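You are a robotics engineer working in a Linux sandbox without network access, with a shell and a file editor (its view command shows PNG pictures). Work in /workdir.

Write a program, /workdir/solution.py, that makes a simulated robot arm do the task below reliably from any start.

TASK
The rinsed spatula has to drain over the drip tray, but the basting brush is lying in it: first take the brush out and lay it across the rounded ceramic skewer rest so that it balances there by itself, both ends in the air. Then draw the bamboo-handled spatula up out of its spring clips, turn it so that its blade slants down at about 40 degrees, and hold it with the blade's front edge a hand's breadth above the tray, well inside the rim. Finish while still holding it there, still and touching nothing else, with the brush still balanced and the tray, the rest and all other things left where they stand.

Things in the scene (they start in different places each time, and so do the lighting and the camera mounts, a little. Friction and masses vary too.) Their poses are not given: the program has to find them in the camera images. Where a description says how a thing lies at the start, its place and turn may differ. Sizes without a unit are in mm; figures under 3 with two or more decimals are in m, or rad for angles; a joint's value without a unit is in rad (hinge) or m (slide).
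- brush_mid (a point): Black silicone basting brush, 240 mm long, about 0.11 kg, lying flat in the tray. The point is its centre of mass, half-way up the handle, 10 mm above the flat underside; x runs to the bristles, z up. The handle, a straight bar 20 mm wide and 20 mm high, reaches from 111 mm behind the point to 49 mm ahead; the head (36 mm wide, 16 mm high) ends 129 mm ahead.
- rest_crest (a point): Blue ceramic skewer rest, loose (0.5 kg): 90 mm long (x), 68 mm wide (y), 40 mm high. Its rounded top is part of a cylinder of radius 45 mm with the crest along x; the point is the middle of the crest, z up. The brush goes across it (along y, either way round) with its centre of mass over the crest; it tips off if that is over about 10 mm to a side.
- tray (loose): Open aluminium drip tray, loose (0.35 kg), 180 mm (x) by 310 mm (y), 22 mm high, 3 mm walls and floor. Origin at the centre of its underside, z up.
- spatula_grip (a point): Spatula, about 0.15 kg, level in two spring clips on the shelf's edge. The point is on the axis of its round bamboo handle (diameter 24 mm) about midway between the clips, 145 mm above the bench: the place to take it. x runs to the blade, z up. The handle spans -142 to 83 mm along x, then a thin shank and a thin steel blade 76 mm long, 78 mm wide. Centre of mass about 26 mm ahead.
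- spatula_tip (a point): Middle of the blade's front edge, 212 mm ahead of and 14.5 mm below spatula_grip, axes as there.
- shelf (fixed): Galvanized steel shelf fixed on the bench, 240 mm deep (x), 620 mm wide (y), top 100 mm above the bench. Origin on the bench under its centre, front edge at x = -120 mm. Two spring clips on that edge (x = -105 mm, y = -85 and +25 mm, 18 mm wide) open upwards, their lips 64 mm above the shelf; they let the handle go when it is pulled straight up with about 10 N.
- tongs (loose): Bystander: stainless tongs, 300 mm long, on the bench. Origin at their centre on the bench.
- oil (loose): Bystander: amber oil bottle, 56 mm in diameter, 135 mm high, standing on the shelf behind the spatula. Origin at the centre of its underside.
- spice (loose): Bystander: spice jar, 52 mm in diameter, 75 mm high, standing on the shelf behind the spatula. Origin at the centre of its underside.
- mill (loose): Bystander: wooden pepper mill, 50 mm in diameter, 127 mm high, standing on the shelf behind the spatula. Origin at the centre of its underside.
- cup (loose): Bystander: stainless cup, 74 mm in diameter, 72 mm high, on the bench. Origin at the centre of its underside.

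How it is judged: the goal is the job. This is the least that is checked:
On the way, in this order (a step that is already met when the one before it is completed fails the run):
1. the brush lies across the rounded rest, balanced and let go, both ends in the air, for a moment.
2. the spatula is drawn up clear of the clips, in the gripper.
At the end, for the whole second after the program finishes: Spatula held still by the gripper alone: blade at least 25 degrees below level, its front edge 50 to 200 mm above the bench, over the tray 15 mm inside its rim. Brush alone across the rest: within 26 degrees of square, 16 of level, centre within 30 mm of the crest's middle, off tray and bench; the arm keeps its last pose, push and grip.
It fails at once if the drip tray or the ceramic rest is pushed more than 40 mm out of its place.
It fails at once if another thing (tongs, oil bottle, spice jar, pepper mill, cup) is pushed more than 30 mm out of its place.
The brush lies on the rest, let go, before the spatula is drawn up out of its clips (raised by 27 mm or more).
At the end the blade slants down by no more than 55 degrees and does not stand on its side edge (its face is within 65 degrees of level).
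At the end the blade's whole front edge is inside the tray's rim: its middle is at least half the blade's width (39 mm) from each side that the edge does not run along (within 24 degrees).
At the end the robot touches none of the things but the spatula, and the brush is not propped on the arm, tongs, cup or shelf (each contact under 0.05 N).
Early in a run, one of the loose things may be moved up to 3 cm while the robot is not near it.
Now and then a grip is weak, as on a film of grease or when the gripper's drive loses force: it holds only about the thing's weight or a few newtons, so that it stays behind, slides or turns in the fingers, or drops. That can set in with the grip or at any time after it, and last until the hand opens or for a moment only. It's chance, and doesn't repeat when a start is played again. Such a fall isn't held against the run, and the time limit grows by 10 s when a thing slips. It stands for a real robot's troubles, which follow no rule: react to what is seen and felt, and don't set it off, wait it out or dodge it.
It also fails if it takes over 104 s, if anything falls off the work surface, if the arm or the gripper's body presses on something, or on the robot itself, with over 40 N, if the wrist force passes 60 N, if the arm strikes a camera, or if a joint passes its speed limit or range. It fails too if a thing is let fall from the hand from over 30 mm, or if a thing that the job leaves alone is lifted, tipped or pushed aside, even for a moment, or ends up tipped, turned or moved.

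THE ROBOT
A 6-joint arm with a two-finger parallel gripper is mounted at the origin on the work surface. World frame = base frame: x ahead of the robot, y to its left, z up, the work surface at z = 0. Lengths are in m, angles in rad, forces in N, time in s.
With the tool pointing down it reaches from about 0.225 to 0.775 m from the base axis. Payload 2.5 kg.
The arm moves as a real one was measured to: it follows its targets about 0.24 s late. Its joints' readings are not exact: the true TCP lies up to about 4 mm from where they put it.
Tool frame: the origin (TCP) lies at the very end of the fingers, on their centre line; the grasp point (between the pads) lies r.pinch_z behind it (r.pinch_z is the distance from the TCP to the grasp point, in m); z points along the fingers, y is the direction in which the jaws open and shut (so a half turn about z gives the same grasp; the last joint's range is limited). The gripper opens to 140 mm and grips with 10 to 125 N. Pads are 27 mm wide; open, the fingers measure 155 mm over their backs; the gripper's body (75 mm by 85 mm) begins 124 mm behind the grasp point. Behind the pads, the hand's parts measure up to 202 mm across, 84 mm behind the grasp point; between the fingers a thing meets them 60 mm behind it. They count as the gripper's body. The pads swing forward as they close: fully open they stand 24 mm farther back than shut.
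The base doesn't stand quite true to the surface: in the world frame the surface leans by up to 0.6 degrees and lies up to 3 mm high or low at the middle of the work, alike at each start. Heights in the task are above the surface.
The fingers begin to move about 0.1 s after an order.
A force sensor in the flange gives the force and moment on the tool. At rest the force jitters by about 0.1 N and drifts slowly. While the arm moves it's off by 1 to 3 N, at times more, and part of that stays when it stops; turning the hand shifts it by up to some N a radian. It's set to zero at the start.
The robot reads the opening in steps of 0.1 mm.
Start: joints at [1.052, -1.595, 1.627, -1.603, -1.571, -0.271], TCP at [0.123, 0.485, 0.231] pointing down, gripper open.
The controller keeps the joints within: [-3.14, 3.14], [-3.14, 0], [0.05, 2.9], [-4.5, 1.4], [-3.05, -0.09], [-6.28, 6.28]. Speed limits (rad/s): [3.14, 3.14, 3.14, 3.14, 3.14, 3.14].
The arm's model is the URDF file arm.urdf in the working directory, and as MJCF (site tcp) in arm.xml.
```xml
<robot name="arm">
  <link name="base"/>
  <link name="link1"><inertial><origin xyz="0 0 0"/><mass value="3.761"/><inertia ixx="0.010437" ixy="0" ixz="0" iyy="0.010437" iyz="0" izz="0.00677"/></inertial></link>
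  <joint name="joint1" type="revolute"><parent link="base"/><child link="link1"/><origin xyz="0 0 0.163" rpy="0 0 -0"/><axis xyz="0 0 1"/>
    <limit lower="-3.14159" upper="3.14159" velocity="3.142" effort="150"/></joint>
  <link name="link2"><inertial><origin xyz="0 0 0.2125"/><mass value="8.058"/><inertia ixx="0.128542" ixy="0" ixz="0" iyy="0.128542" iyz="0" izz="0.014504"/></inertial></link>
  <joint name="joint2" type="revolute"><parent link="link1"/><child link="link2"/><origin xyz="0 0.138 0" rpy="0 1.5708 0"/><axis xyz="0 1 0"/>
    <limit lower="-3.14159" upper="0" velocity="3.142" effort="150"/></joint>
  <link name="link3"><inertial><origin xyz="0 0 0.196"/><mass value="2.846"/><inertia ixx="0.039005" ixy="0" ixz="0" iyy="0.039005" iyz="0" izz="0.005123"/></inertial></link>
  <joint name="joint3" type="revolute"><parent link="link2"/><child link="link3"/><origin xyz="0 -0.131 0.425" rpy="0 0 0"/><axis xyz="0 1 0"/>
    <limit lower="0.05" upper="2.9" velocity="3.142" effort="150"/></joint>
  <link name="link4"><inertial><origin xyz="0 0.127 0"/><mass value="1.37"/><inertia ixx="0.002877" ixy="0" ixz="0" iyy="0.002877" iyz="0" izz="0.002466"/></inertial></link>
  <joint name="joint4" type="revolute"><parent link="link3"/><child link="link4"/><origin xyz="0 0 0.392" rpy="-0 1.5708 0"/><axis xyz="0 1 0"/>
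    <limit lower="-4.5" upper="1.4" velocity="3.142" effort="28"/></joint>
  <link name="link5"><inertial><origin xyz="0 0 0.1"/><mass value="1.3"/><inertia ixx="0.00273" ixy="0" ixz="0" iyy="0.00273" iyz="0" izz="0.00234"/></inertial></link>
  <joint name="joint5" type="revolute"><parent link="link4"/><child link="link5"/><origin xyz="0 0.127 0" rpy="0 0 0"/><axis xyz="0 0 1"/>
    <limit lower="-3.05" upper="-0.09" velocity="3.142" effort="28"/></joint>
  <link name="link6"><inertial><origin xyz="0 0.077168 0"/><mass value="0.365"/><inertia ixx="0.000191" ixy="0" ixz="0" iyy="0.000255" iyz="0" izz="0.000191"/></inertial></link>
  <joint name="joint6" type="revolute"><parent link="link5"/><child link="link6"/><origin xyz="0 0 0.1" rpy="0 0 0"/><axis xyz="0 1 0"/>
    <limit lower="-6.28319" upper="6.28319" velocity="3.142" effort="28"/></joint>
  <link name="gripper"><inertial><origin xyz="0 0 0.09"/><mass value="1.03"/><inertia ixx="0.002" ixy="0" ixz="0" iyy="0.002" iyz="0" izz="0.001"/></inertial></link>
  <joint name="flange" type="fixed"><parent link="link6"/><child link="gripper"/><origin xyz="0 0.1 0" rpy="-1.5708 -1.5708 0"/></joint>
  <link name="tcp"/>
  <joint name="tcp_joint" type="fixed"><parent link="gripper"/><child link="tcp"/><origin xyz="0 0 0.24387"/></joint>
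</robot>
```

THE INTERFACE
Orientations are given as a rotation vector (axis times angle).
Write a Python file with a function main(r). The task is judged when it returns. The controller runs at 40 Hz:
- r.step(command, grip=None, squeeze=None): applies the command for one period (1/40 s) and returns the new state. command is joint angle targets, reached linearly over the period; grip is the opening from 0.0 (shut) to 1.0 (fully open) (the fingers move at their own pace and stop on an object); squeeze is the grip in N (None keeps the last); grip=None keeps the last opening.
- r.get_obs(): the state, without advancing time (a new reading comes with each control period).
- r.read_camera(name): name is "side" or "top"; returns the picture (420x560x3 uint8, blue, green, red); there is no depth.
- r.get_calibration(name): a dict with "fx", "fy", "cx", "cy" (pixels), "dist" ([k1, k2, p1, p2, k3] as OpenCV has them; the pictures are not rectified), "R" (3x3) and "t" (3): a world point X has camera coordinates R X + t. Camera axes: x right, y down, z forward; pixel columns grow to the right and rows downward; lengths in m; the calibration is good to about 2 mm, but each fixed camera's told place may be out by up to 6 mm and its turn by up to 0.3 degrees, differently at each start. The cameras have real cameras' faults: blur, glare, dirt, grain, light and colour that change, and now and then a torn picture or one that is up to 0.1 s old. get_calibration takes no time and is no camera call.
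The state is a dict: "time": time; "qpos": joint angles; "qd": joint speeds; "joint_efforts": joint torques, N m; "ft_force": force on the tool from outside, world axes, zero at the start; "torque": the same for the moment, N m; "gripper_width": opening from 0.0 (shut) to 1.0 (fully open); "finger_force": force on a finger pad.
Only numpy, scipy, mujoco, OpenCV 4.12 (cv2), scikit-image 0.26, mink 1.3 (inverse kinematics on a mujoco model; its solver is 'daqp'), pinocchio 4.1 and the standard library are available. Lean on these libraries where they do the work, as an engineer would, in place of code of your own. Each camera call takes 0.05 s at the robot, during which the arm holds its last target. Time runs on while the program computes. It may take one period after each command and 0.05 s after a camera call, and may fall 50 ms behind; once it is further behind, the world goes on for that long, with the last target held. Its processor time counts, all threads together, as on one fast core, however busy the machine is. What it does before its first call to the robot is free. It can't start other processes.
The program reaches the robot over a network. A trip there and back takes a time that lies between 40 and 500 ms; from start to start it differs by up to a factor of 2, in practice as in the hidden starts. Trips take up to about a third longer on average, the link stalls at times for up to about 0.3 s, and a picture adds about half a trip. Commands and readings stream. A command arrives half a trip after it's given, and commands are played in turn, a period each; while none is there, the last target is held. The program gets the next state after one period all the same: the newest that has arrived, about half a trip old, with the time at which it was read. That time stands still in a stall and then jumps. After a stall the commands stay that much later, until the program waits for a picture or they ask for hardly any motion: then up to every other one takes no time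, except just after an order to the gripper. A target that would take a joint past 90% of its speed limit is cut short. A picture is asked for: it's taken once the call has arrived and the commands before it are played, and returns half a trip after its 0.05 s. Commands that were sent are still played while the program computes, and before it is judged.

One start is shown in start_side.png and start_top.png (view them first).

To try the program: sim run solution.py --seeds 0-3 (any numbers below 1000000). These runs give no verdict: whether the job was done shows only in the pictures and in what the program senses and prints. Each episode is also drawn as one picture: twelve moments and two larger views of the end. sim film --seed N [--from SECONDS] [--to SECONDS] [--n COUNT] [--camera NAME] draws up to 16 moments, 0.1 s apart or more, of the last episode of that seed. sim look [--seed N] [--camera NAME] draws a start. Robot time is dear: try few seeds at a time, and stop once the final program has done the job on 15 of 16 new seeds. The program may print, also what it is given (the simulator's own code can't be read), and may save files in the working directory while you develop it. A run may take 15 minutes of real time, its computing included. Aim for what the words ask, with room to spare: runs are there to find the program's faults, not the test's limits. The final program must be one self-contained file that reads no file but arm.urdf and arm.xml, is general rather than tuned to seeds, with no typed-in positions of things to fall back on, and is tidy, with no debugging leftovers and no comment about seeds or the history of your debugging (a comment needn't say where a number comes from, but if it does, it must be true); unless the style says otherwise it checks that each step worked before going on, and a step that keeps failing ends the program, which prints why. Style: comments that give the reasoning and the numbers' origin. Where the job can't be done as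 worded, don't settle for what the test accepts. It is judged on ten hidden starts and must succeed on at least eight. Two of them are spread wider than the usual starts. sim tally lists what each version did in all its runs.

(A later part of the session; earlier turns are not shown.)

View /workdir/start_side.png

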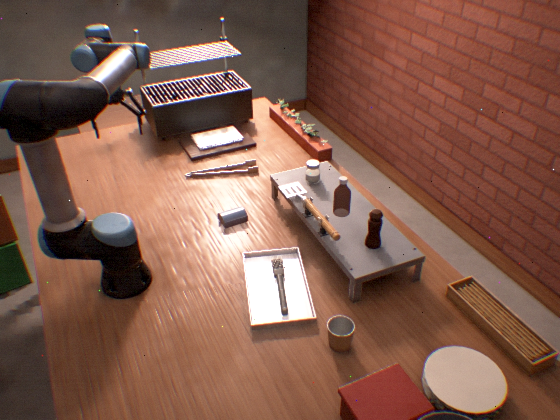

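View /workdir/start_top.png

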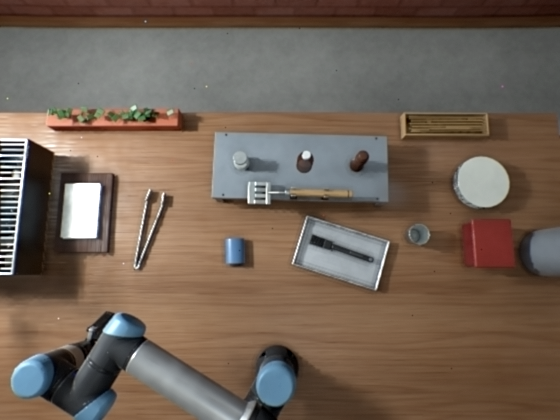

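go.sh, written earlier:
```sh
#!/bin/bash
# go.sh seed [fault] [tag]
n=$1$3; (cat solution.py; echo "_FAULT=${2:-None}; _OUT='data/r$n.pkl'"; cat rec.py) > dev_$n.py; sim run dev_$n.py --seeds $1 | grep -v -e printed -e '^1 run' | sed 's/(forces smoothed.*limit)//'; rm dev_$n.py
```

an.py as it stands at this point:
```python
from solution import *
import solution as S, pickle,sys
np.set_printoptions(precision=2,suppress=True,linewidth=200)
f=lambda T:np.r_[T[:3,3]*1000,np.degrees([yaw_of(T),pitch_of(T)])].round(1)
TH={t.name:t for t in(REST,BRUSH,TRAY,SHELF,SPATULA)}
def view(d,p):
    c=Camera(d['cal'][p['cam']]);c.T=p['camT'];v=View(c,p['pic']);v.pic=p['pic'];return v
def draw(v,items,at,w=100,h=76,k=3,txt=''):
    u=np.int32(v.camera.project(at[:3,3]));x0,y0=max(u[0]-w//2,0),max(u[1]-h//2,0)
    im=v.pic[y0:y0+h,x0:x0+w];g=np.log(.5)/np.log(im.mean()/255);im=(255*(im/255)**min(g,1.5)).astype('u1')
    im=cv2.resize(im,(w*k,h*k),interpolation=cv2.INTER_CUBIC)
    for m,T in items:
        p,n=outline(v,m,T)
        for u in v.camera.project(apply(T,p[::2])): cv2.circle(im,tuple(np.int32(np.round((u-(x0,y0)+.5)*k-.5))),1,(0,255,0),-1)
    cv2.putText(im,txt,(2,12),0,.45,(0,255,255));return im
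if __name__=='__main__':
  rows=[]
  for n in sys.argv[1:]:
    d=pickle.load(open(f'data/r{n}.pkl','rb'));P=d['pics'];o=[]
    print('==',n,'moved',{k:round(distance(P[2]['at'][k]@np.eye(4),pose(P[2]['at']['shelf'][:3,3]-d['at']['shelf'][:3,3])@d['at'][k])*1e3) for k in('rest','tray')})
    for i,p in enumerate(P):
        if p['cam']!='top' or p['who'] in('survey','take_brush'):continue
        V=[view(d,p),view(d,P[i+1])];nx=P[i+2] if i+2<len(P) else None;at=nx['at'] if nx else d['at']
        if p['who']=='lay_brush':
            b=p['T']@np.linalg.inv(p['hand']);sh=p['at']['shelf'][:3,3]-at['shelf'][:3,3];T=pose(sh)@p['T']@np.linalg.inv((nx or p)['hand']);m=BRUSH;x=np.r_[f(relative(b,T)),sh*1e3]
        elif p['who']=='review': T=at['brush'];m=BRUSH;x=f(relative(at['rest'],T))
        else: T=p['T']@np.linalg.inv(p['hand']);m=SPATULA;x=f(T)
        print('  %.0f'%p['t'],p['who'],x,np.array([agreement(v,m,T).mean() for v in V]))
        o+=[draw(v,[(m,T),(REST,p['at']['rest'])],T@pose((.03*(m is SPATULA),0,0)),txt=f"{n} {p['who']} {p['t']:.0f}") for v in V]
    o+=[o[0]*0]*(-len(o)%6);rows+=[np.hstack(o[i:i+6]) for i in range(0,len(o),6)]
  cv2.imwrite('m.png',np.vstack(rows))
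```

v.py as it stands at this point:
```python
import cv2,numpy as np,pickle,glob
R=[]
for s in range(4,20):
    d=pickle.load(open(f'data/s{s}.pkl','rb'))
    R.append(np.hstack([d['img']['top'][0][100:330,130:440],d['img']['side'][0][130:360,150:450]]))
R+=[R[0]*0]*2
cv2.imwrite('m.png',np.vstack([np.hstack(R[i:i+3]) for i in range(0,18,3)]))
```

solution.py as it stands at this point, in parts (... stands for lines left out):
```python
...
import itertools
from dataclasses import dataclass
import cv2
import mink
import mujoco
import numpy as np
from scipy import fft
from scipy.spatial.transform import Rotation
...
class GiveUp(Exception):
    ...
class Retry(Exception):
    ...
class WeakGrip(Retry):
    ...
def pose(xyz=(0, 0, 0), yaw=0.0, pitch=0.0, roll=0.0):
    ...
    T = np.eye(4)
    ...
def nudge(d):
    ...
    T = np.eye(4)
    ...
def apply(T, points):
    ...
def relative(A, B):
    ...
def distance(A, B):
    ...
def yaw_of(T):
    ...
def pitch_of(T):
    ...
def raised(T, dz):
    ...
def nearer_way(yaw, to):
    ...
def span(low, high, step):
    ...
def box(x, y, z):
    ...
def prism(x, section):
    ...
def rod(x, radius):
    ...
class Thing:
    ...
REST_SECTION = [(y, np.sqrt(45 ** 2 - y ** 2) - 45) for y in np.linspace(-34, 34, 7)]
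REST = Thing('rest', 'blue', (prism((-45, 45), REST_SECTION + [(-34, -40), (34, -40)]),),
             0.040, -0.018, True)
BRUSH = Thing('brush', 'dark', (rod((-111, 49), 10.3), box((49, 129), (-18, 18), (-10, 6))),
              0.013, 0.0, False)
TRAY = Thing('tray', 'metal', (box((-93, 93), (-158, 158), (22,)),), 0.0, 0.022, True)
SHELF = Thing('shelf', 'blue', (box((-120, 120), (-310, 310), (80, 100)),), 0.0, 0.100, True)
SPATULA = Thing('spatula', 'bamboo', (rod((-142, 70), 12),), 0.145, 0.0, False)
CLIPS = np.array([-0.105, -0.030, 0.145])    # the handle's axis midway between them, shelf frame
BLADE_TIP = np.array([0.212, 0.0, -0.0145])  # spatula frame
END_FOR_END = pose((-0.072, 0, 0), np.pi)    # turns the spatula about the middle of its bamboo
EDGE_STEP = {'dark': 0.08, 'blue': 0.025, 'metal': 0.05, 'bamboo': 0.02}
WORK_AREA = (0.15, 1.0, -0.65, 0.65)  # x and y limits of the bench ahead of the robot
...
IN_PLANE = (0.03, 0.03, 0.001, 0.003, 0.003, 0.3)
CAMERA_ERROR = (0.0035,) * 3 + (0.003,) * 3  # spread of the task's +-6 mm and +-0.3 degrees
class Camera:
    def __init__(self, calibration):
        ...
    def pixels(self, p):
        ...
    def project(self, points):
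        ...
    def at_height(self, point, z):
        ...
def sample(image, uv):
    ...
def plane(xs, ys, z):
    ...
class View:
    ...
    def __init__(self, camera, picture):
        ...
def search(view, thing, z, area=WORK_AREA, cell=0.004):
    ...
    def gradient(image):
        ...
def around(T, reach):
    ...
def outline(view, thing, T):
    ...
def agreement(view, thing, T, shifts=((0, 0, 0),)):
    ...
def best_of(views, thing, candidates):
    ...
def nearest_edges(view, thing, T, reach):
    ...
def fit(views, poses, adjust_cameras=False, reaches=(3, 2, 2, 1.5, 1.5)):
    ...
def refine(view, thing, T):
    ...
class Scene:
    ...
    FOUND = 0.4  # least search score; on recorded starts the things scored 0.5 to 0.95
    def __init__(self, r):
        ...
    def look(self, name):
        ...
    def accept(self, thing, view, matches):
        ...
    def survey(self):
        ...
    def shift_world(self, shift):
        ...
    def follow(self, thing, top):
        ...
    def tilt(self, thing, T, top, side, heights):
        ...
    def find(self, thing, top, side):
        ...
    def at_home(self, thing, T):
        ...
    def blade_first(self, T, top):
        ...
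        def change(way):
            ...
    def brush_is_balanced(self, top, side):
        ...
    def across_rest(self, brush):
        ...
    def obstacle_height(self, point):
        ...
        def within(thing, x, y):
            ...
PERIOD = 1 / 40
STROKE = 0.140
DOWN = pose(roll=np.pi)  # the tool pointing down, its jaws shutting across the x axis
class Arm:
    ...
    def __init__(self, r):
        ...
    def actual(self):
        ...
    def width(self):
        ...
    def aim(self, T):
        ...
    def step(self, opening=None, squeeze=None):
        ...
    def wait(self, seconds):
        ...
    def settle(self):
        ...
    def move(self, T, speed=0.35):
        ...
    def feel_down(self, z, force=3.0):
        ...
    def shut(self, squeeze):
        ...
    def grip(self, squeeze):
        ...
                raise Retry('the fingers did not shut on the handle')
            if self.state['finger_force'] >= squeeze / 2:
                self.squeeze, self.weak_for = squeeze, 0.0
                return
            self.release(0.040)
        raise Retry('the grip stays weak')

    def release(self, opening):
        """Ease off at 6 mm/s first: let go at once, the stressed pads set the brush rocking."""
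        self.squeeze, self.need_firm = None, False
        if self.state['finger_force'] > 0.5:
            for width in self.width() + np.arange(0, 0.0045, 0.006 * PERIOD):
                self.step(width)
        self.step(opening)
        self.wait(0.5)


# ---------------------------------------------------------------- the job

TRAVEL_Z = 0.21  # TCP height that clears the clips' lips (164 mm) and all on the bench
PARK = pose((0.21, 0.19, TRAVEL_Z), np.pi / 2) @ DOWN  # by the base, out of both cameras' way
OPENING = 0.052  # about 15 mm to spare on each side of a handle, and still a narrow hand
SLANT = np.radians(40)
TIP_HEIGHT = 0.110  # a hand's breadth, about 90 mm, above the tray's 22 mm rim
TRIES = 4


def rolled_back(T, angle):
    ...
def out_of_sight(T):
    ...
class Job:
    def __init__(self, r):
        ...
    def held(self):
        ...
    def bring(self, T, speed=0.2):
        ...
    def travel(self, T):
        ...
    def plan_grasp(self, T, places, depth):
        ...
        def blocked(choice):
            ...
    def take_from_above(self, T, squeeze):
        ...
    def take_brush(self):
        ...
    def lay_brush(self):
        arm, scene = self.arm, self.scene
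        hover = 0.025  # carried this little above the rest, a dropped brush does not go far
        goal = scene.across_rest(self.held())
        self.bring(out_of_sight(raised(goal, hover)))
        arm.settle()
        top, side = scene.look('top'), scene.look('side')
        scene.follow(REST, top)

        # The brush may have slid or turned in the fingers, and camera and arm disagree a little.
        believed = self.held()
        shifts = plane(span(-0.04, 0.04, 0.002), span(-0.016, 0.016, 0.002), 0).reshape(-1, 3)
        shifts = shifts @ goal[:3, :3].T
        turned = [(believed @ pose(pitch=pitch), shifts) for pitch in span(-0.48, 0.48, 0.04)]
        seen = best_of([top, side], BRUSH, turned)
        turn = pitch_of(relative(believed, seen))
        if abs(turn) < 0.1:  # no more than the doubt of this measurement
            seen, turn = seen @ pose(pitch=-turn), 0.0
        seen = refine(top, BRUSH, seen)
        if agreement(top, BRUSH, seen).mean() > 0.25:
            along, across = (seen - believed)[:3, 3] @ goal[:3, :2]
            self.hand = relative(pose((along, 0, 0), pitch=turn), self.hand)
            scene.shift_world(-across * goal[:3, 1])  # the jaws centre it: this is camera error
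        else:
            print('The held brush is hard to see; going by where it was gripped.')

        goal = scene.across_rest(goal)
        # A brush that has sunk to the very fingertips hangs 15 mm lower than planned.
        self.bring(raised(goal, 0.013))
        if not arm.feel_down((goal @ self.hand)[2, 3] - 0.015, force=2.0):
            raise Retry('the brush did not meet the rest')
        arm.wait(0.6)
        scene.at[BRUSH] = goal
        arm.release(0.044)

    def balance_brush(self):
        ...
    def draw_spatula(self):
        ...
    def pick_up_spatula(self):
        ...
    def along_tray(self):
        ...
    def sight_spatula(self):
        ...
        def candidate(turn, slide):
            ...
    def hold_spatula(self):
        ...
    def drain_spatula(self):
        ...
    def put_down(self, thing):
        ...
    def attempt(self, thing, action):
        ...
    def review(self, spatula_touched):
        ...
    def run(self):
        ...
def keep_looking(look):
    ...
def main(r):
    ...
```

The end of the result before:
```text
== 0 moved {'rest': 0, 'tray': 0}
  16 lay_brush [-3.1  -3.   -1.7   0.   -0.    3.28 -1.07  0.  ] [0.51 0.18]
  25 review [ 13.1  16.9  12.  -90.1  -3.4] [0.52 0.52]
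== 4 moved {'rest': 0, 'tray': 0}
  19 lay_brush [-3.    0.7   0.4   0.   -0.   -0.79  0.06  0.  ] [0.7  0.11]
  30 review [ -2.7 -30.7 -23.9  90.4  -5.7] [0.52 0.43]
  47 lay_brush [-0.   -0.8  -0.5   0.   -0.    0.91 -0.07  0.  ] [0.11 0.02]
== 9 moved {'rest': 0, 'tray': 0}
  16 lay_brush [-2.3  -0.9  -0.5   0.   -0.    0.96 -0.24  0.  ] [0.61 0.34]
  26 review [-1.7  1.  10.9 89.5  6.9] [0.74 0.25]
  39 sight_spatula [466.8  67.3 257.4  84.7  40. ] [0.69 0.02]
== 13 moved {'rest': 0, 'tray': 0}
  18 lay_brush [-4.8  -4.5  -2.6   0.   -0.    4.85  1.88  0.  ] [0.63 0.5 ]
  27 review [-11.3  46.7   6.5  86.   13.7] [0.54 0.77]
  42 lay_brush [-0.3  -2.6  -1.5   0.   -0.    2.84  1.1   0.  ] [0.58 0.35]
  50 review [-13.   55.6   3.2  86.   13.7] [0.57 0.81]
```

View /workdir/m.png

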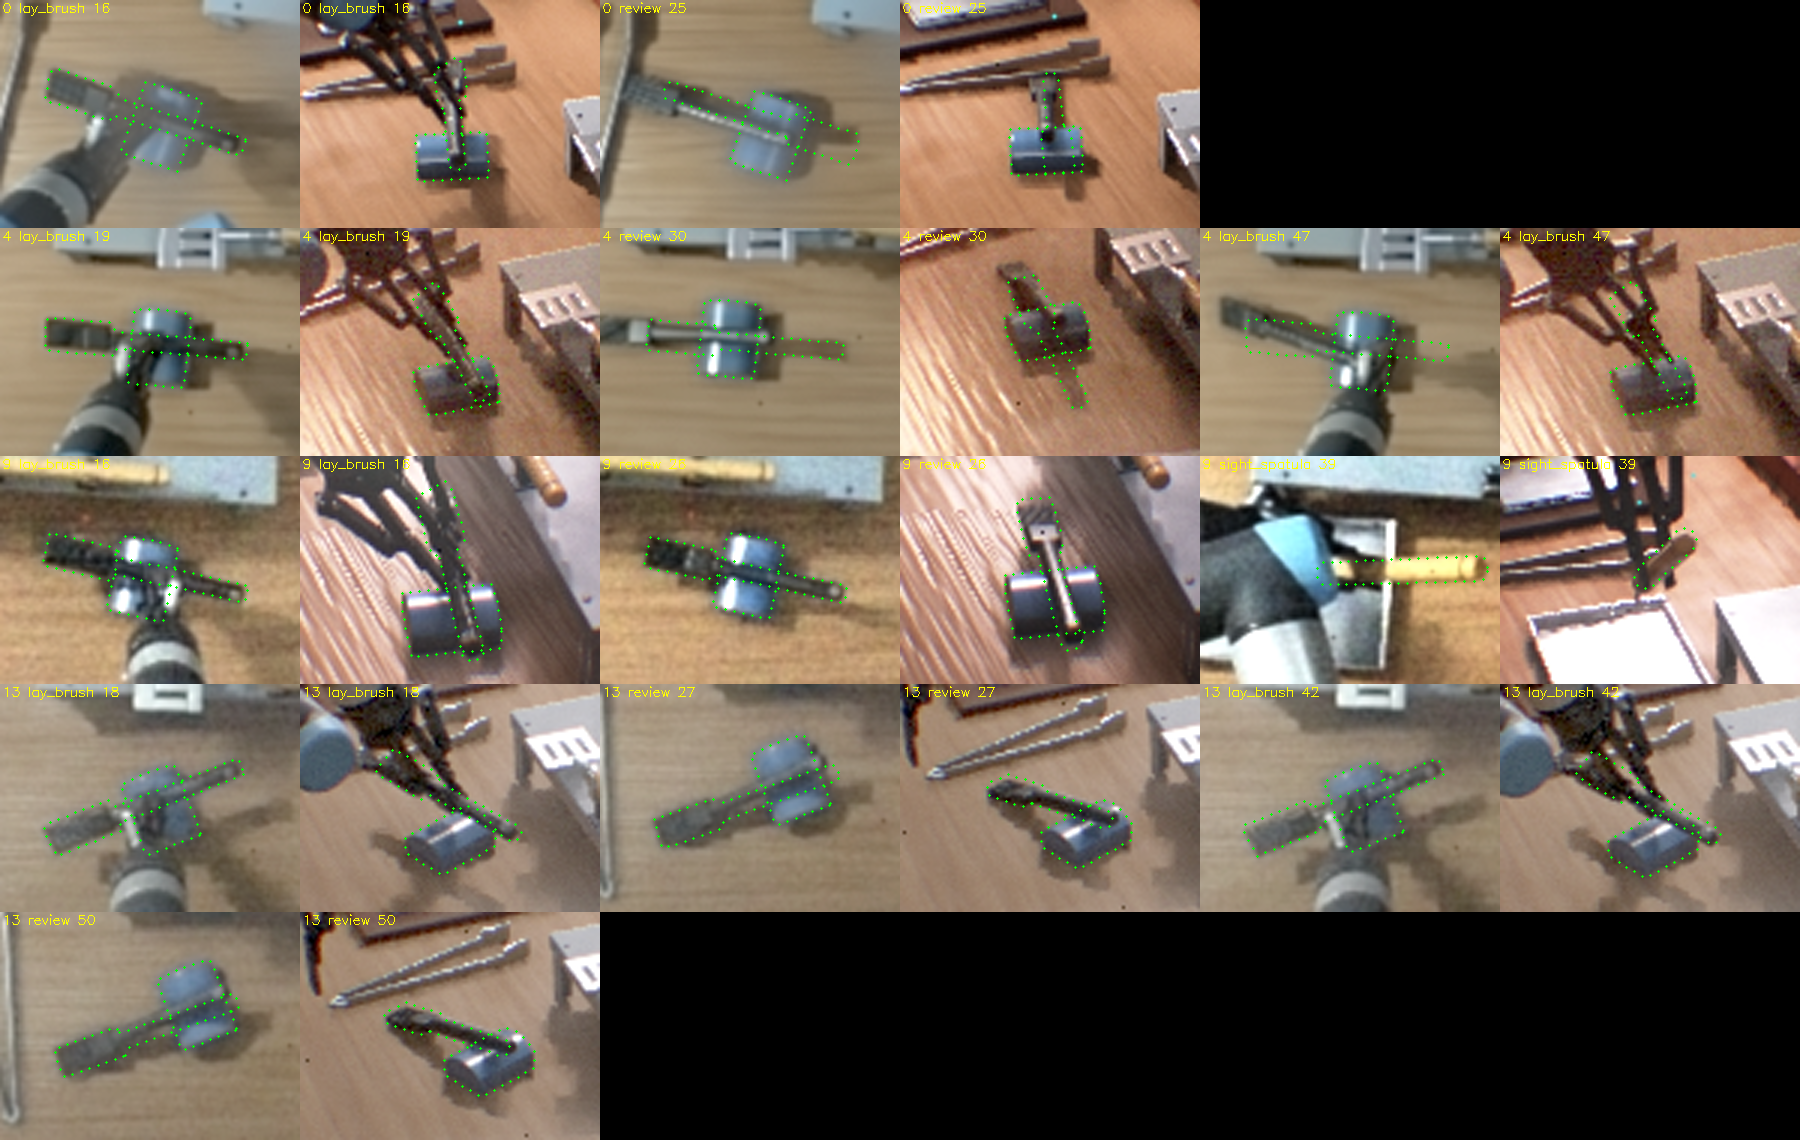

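```bash
cd /workdir; cat > pr.py <<'E'
from an import *
for n in sys.argv[1:]:
    d=pickle.load(open(f'data/r{n}.pkl','rb'));L=d['log'];P=d['pics']
    for i,p in enumerate(P[:-2]):
        if p['who']=='lay_brush' and p['cam']=='top':
            k=[j for j,l in enumerate(L) if l['time']>p['t']+1 and l['finger_force']<30][0]
            T=L[k]['T'];R=P[i+2]['at']['rest'];Q=pose(yaw=yaw_of(R)+np.pi/2)[:3,:3]
            W=np.array([np.r_[l['ft_force']@Q,l['torque']@Q] for l in L[k-80:k+30]])
            base=W[5:25].mean(0);c=np.argmax(W[:,2]-base[2]>1.);base=W[max(c-25,0):c-2].mean(0)
            D=W-base;w=np.maximum(D[:,2],0)*(np.arange(len(D))<78);D=(D*w[:,None]).sum(0)/w.sum()
            x=(-.349*D[0]-D[4])/D[2]*1e3;e=((R-T)[:3,3]@Q[:,0])*1e3
            print(n,'rest y %.0f'%(R[1,3]*1e3),'z %.1f'%(T[2,3]*1e3),'Fz %.1f end %.1f'%(D[2],W[74,2]-base[2]),'crest by touch %.1f by eye %.1f  diff %.1f'%(x,e,x-e))
E
python3 pr.py 0 4 13 9 11 15; cat > t4.py <<'E'
from an import *
class R:
    def __init__(s,d):s.d=d
    def get_calibration(s,n):return s.d['cal'][n]
    def read_camera(s,n):return s.d['img'][n][1]
if __name__=='__main__':
  o=[]
  for s in range(20):
    d=pickle.load(open(f'data/s{s}.pkl','rb'));sc=Scene(R(d));sc.survey();T=sc.at[REST];c=sc.cameras['top']
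    g=span(-.06,.06,.0004);pic=np.mean(d['img']['top'][:2],0).astype('f4');uv=c.project(apply(T,plane(-g,-g,-.0155).transpose(1,0,2))).astype('f4')
    im=cv2.remap(pic,uv[...,0],uv[...,1],cv2.INTER_CUBIC);im=np.clip(im*115/im.mean(),0,255).astype('u1').copy()
    for y,z,col in((34,-.0155,(0,255,0)),(-34,-.0155,(0,255,0)),(34,-.04,(0,0,255)),(-34,-.04,(0,0,255))):
        q=relative(T,np.r_[c.at_height(apply(T,(0,y/1e3,z)),T[2,3]-.0155),1]);u=int((.06-q[1])/.0004)
        cv2.line(im,(u,135),(u,165),col,1)
    cv2.putText(im,f'{s} y={T[1,3]:.2f}',(2,14),0,.5,(0,255,255));o.append((T[1,3],im))
  o=[x[1] for x in sorted(o,key=lambda x:x[0])]
  cv2.imwrite('m.png',np.vstack([np.hstack(o[i:i+5]) for i in range(0,20,5)]))
E
python3 t4.py
```

View /workdir/m.png

```text
0 rest y 304 z 46.7 Fz 10.2 end 1.3 crest by touch -8.7 by eye -3.1  diff -5.6
4 rest y 189 z 46.4 Fz 16.6 end 1.7 crest by touch -5.4 by eye -3.0  diff -2.4
13 rest y 254 z 46.5 Fz 12.2 end 1.7 crest by touch -6.9 by eye -4.8  diff -2.0
13 rest y 253 z 52.5 Fz 13.6 end 2.0 crest by touch -0.1 by eye -0.3  diff 0.2
9 rest y -249 z 47.0 Fz 11.8 end 1.0 crest by touch 0.9 by eye -2.3  diff 3.3
11 rest y -187 z 43.6 Fz 13.9 end 1.3 crest by touch 5.4 by eye 0.6  diff 4.8
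15 rest y -191 z 44.6 Fz 11.9 end 1.1 crest by touch -2.4 by eye 2.8  diff -5.2
```

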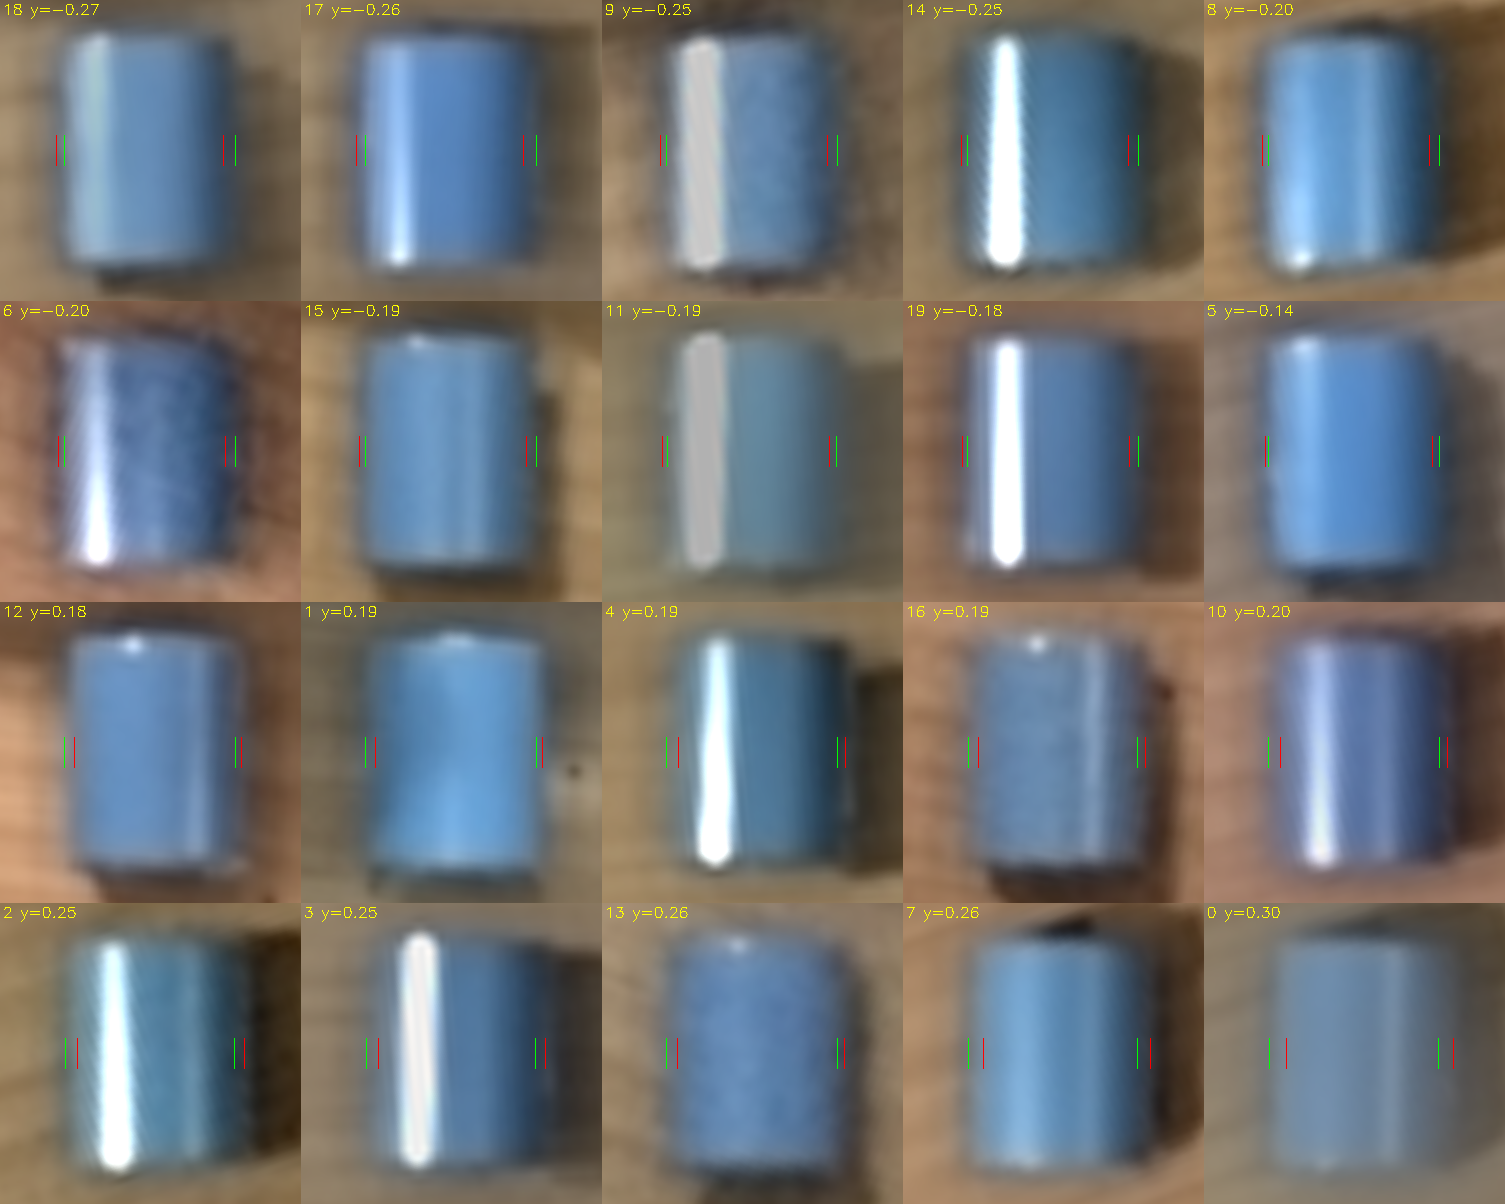

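```bash
cd /workdir; cat >> pr.py <<'E'
            k2=[j for j in range(k,len(L)) if L[j]['finger_force']<.3][0]
            G=lambda a,b,Q=Q:np.mean([np.r_[l['ft_force']@Q,l['torque']@Q] for l in L[a:b]],0)
            rel=G(k2+2,k2+26);h=base-rel
            print('     weight',h[:3],'com %.1f'%(h[4]/1.08*1e3),'d %.1f'%(h[4]/1.08*1e3-x),'  Fz',np.array([l['ft_force'][2]-rel[2] for l in L[k2-12:k2+4]]).round(1))
E
python3 pr.py 0 4 13 9 11 15; python3 - <<'E'
from an import *
o=[];o2=[]
for n in (9,11,15):
    d=pickle.load(open(f'data/r{n}.pkl','rb'));i=[i for i,p in enumerate(d['pics']) if p['who']=='review'][0]
    R=d['at']['rest'];T=R@pose((0,0,.01),np.pi/2)
    o.append(draw(view(d,d['pics'][i+1]),[(BRUSH,T),(REST,R)],T,60,64,8))
    o2.append(draw(view(d,d['pics'][i]),[(BRUSH,T),(REST,R)],T,80,44,6))
log,cal,pics,_=pickle.load(open('data/expb6.pkl','rb'))
from t4 import R as RR
sc=Scene(RR(dict(cal=cal,img={c:[0,pics[0][c]] for c in cal})));sc.survey();R=sc.at[REST];T=R@pose((0,0,.01),np.pi/2)
def V(c,k): v=View(sc.cameras[c],pics[k][c]);v.pic=pics[k][c];return v
o.append(draw(V('side',-1),[(BRUSH,T),(REST,R)],T,60,64,8));o2.append(draw(V('top',-1),[(BRUSH,T),(REST,R)],T,80,44,6))
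print([f(best_of([V('side',k)],BRUSH,[(T@pose(pitch=p),np.outer(span(-.004,.004,.001),T[:3,1])) for p in span(-.3,.3,.01)]))[4] for k in range(1,len(pics))])
cv2.imwrite('m.png',np.vstack([np.hstack(o),np.hstack(o2)]))
E
rm -f pics/part*; python3 - <<'E'
import pickle,subprocess,cv2,glob,os,numpy as np
L=pickle.load(open('data/r13.pkl','rb'))['log'];t=[l['time'] for l in L if l['time']>19 and l['finger_force']<.3][0];print(t)
for i in range(6): subprocess.run(f'sim film --seed 13 --from {t-.1+.2*i:.2f} --to {t+.2*i+.001:.3f} --n 2 --camera side',shell=True,capture_output=True)
C=[]
for f in sorted(glob.glob('pics/part*'),key=os.path.getmtime):
    a=cv2.imread(f);C+=[cv2.resize(a[175:235,j*600+195:j*600+275],None,fx=4,fy=4,interpolation=cv2.INTER_CUBIC) for j in (0,1)]
cv2.imwrite('m.png',np.vstack([cv2.imread('m.png'),np.hstack(C[:6]),np.hstack(C[6:])]))
E
```

View /workdir/m.png

```text
0 rest y 304 z 46.7 Fz 10.2 end 1.3 crest by touch -8.7 by eye -3.1  diff -5.6
     weight [-0.23 -0.24 -0.99] com 2.7 d 11.4   Fz [-0.3 -0.8 -0.6 -0.9 -0.9 -0.8 -1.3 -1.2 -1.  -1.  -0.8 -0.9 -0.1  0.1  0.1  0.2]
4 rest y 189 z 46.4 Fz 16.6 end 1.7 crest by touch -5.4 by eye -3.0  diff -2.4
     weight [-0.19  0.09 -0.96] com 7.6 d 13.1   Fz [ 0.1 -0.2 -0.3 -0.6 -0.4 -0.8 -1.  -0.7 -0.9 -1.  -0.9 -0.9 -0.1  0.1 -0.1 -0. ]
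13 rest y 254 z 46.5 Fz 12.2 end 1.7 crest by touch -6.9 by eye -4.8  diff -2.0
     weight [-0.01 -0.36 -0.95] com 9.8 d 16.7   Fz [-0.6 -0.4 -0.7 -0.7 -0.9 -1.  -1.  -1.3 -1.4 -1.2 -1.3 -1.4 -0.4  0.   0.   0.1]
13 rest y 253 z 52.5 Fz 13.6 end 2.0 crest by touch -0.1 by eye -0.3  diff 0.2
     weight [ 0.08  0.21 -1.34] com 1.5 d 1.5   Fz [-0.8 -0.6 -0.6 -0.9 -1.2 -1.  -1.1 -1.3 -1.4 -1.4 -1.4 -1.4 -0.   0.1  0.   0.1]
9 rest y -249 z 47.0 Fz 11.8 end 1.0 crest by touch 0.9 by eye -2.3  diff 3.3
     weight [-0.12 -0.05 -0.86] com 4.2 d 3.3   Fz [-0.8 -0.8 -0.9 -0.9 -1.1 -1.  -0.9 -1.1 -0.9 -1.  -0.9 -1.   0.1  0.  -0.1 -0. ]
11 rest y -187 z 43.6 Fz 13.9 end 1.3 crest by touch 5.4 by eye 0.6  diff 4.8
     weight [ 0.01  0.38 -1.1 ] com 4.9 d -0.5   Fz [-0.8 -0.9 -1.1 -1.1 -1.1 -1.3 -1.1 -1.3 -1.2 -1.4 -1.3 -1.4 -0.4  0.1  0.2  0.2]
15 rest y -191 z 44.6 Fz 11.9 end 1.1 crest by touch -2.4 by eye 2.8  diff -5.2
     weight [ 0.03  0.01 -0.4 ] com -11.1 d -8.7   Fz [ 0.2  0.2  0.1  0.2  0.1  0.2 -0.   0.1 -0.2 -0.1  0.2  0.1 -0.   0.  -0.1  0.1]
[np.float64(1.2), np.float64(-1.1), np.float64(1.7), np.float64(-1.1), np.float64(1.2), np.float64(-1.1), np.float64(1.2), np.float64(-1.1), np.float64(-1.1)]
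24.3917
```

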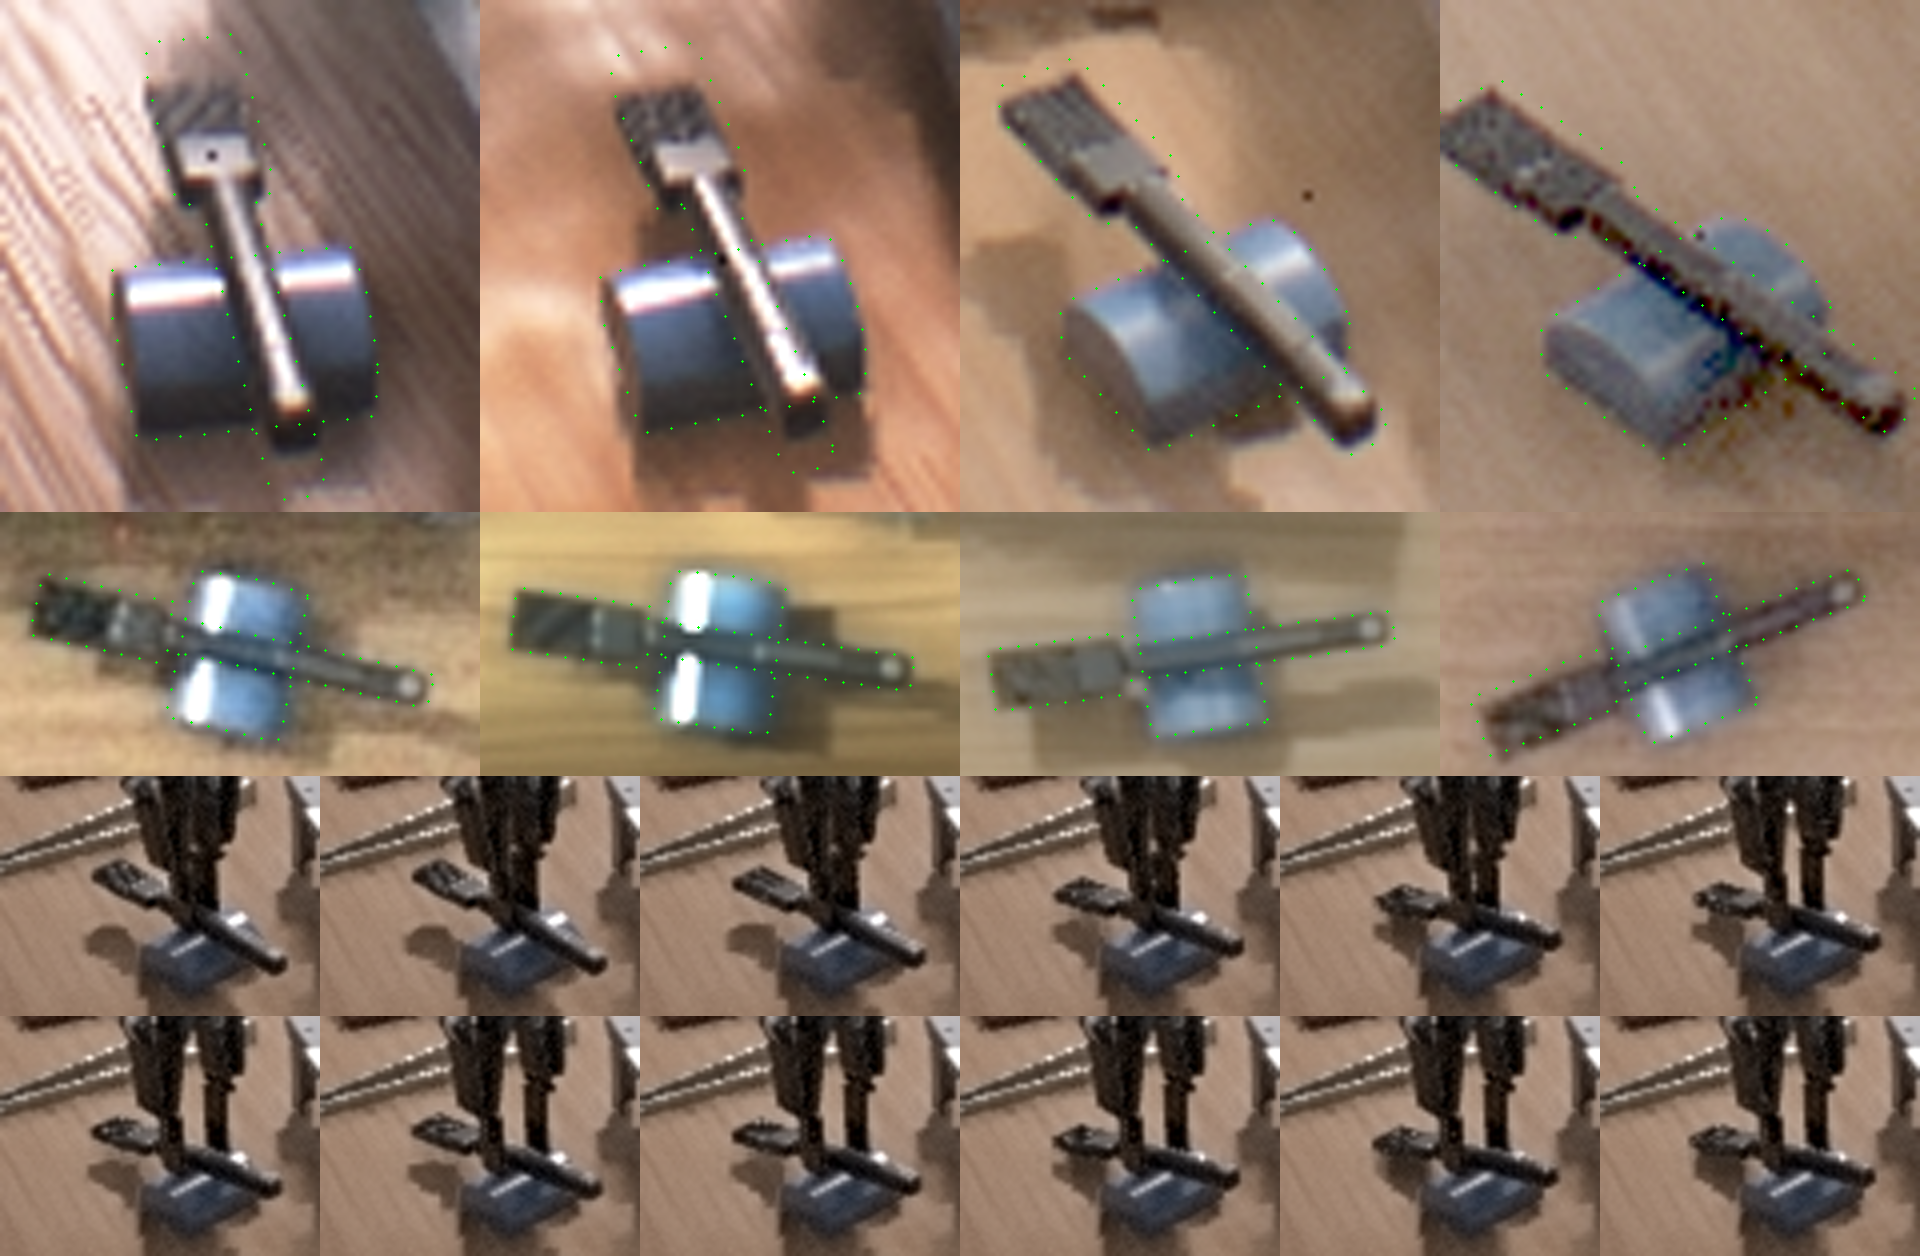

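```bash
cd /workdir; cat > ed.py <<'E'
s=open('/workdir/solution.py').read()
def rep(a,b):
    global s
    assert s.count(a)==1,(s.count(a),a)
    s=s.replace(a,b); open('/workdir/solution.py','w').write(s)
def between(a,b,new):
    i=s.index(a);j=s.index(b,i); rep(s[i:j],new)
E
python3 - <<'E'
from ed import *
between("    def release(self","\n\n# -------",'''    def release(self, opening):
        self.squeeze, self.need_firm = None, False
        self.step(opening)
        self.wait(0.5)

    def ease_off(self, thickness, seconds, times):
        """Relax the pads slowly, then free the thing for `seconds` and catch it, several times."""
        self.squeeze = None
        light = thickness - 0.0006  # about 10 N: the pads were measured to give 18 N per mm
        for width in np.arange(self.width(), light, 0.006 * PERIOD):
            self.step(width)
        for width in (thickness + 0.0012, light) * times:
            for _ in range(round(seconds / PERIOD)):
                self.step(width)
''')
rep('''        arm.release(0.044)
''','''        # Simply let go, the brush swings to twice its resting tilt, slides off if it is 5 mm out,
        # and otherwise rocks on, every 0.7 s. Caught after a quarter swing it is at its resting
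        # tilt, so a few such short releases leave it still.
        arm.ease_off(0.020, 0.175, 4)
        arm.release(0.044)
''')
E
for s in 0 4 13; do TMAX=31 ./go.sh $s None b; done; python3 an.py 0b 4b 13b;python3 - <<'E'
import pickle
L=pickle.load(open('data/r0b.pkl','rb'))['log'];k=[i for i,l in enumerate(L) if l['time']>17 and l['finger_force']<30][0]
print([(round(l['gripper_width']*140,1),round(l['finger_force'])) for l in L[k:k+70]])
E
```

View /workdir/m.png

```text
seed 0: ran (32.52 s, 0.91 s of it while the program computed)
  peaks : {'wrist_N': 16.15, 'joint_speed': 0.84}
    [0 take_brush] [13 lay_brush] [24 review] [26 draw_spatula] STOP dev time
seed 0 drawn, picture: /workdir/pics/film_31_0.png
seed 4: ran (32.71 s, 0.95 s of it while the program computed)
  peaks : {'wrist_N': 4.54, 'joint_speed': 0.71}
    [0 take_brush] [16 lay_brush] 17 s, brush: it slipped out of the fingers.
    [17 review] The brush is not balanced on the rest.
    [20 take_brush] STOP dev time
seed 4 drawn, picture: /workdir/pics/film_32_4.png
seed 13: ran (32.57 s, 1.14 s of it while the program computed)
  peaks : {'wrist_N': 22.2, 'joint_speed': 0.75}
    [0 take_brush] [14 lay_brush] [26 review] The brush is not balanced on the rest.
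    [28 take_brush] STOP dev time
seed 13 drawn, picture: /workdir/pics/film_33_13.png
== 0b moved {'rest': 0, 'tray': 0}
  16 lay_brush [-3.1  -3.   -1.7   0.   -0.    3.28 -1.07  0.  ] [0.51 0.17]
  27 review [12.4 -2.7  9.8 93.8  2.3] [0.46 0.3 ]
== 4b moved {'rest': 0, 'tray': 0}
  20 review [   0.4 -413.3  -26.8   86.2   -2.3] [0.94 0.85]
== 13b moved {'rest': 0, 'tray': 0}
  18 lay_brush [-4.8  -4.6  -2.7   0.   -0.    4.97  1.92  0.  ] [0.65 0.49]
  28 review [-13.2 -22.3  23.8 101.2  -1.2] [0.51 0.54]
[(18.4, 30), (18.6, 26), (18.7, 23), (18.8, 21), (19.0, 19), (19.2, 16), (19.3, 14), (19.4, 12), (20.6, 0), (20.9, 0), (20.9, 0), (20.9, 0), (20.9, 0), (20.9, 0), (20.9, 0), (20.9, 0), (20.9, 0), (19.7, 6), (19.7, 7), (19.7, 7), (19.7, 7), (19.7, 7), (19.7, 7), (19.7, 7), (19.7, 7), (19.7, 7), (19.7, 7), (19.7, 7), (19.7, 7), (20.9, 0), (21.1, 0), (21.2, 0), (21.2, 0), (21.2, 0), (21.2, 0), (20.4, 0), (19.8, 4), (19.7, 6), (19.7, 7), (19.7, 7), (19.7, 7), (19.7, 7), (20.3, 0), (21.0, 0), (21.2, 0), (21.2, 0), (21.2, 0), (21.2, 0), (21.2, 0), (21.2, 0), (19.7, 5), (19.7, 6), (19.7, 7), (19.7, 7), (19.7, 7), (19.7, 7), (20.3, 0), (21.0, 0), (21.0, 0), (21.2, 0), (21.2, 0), (21.2, 0), (21.2, 0), (20.4, 0), (19.8, 4), (19.7, 6), (19.7, 7), (19.7, 7), (19.7, 7), (19.7, 7)]
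```

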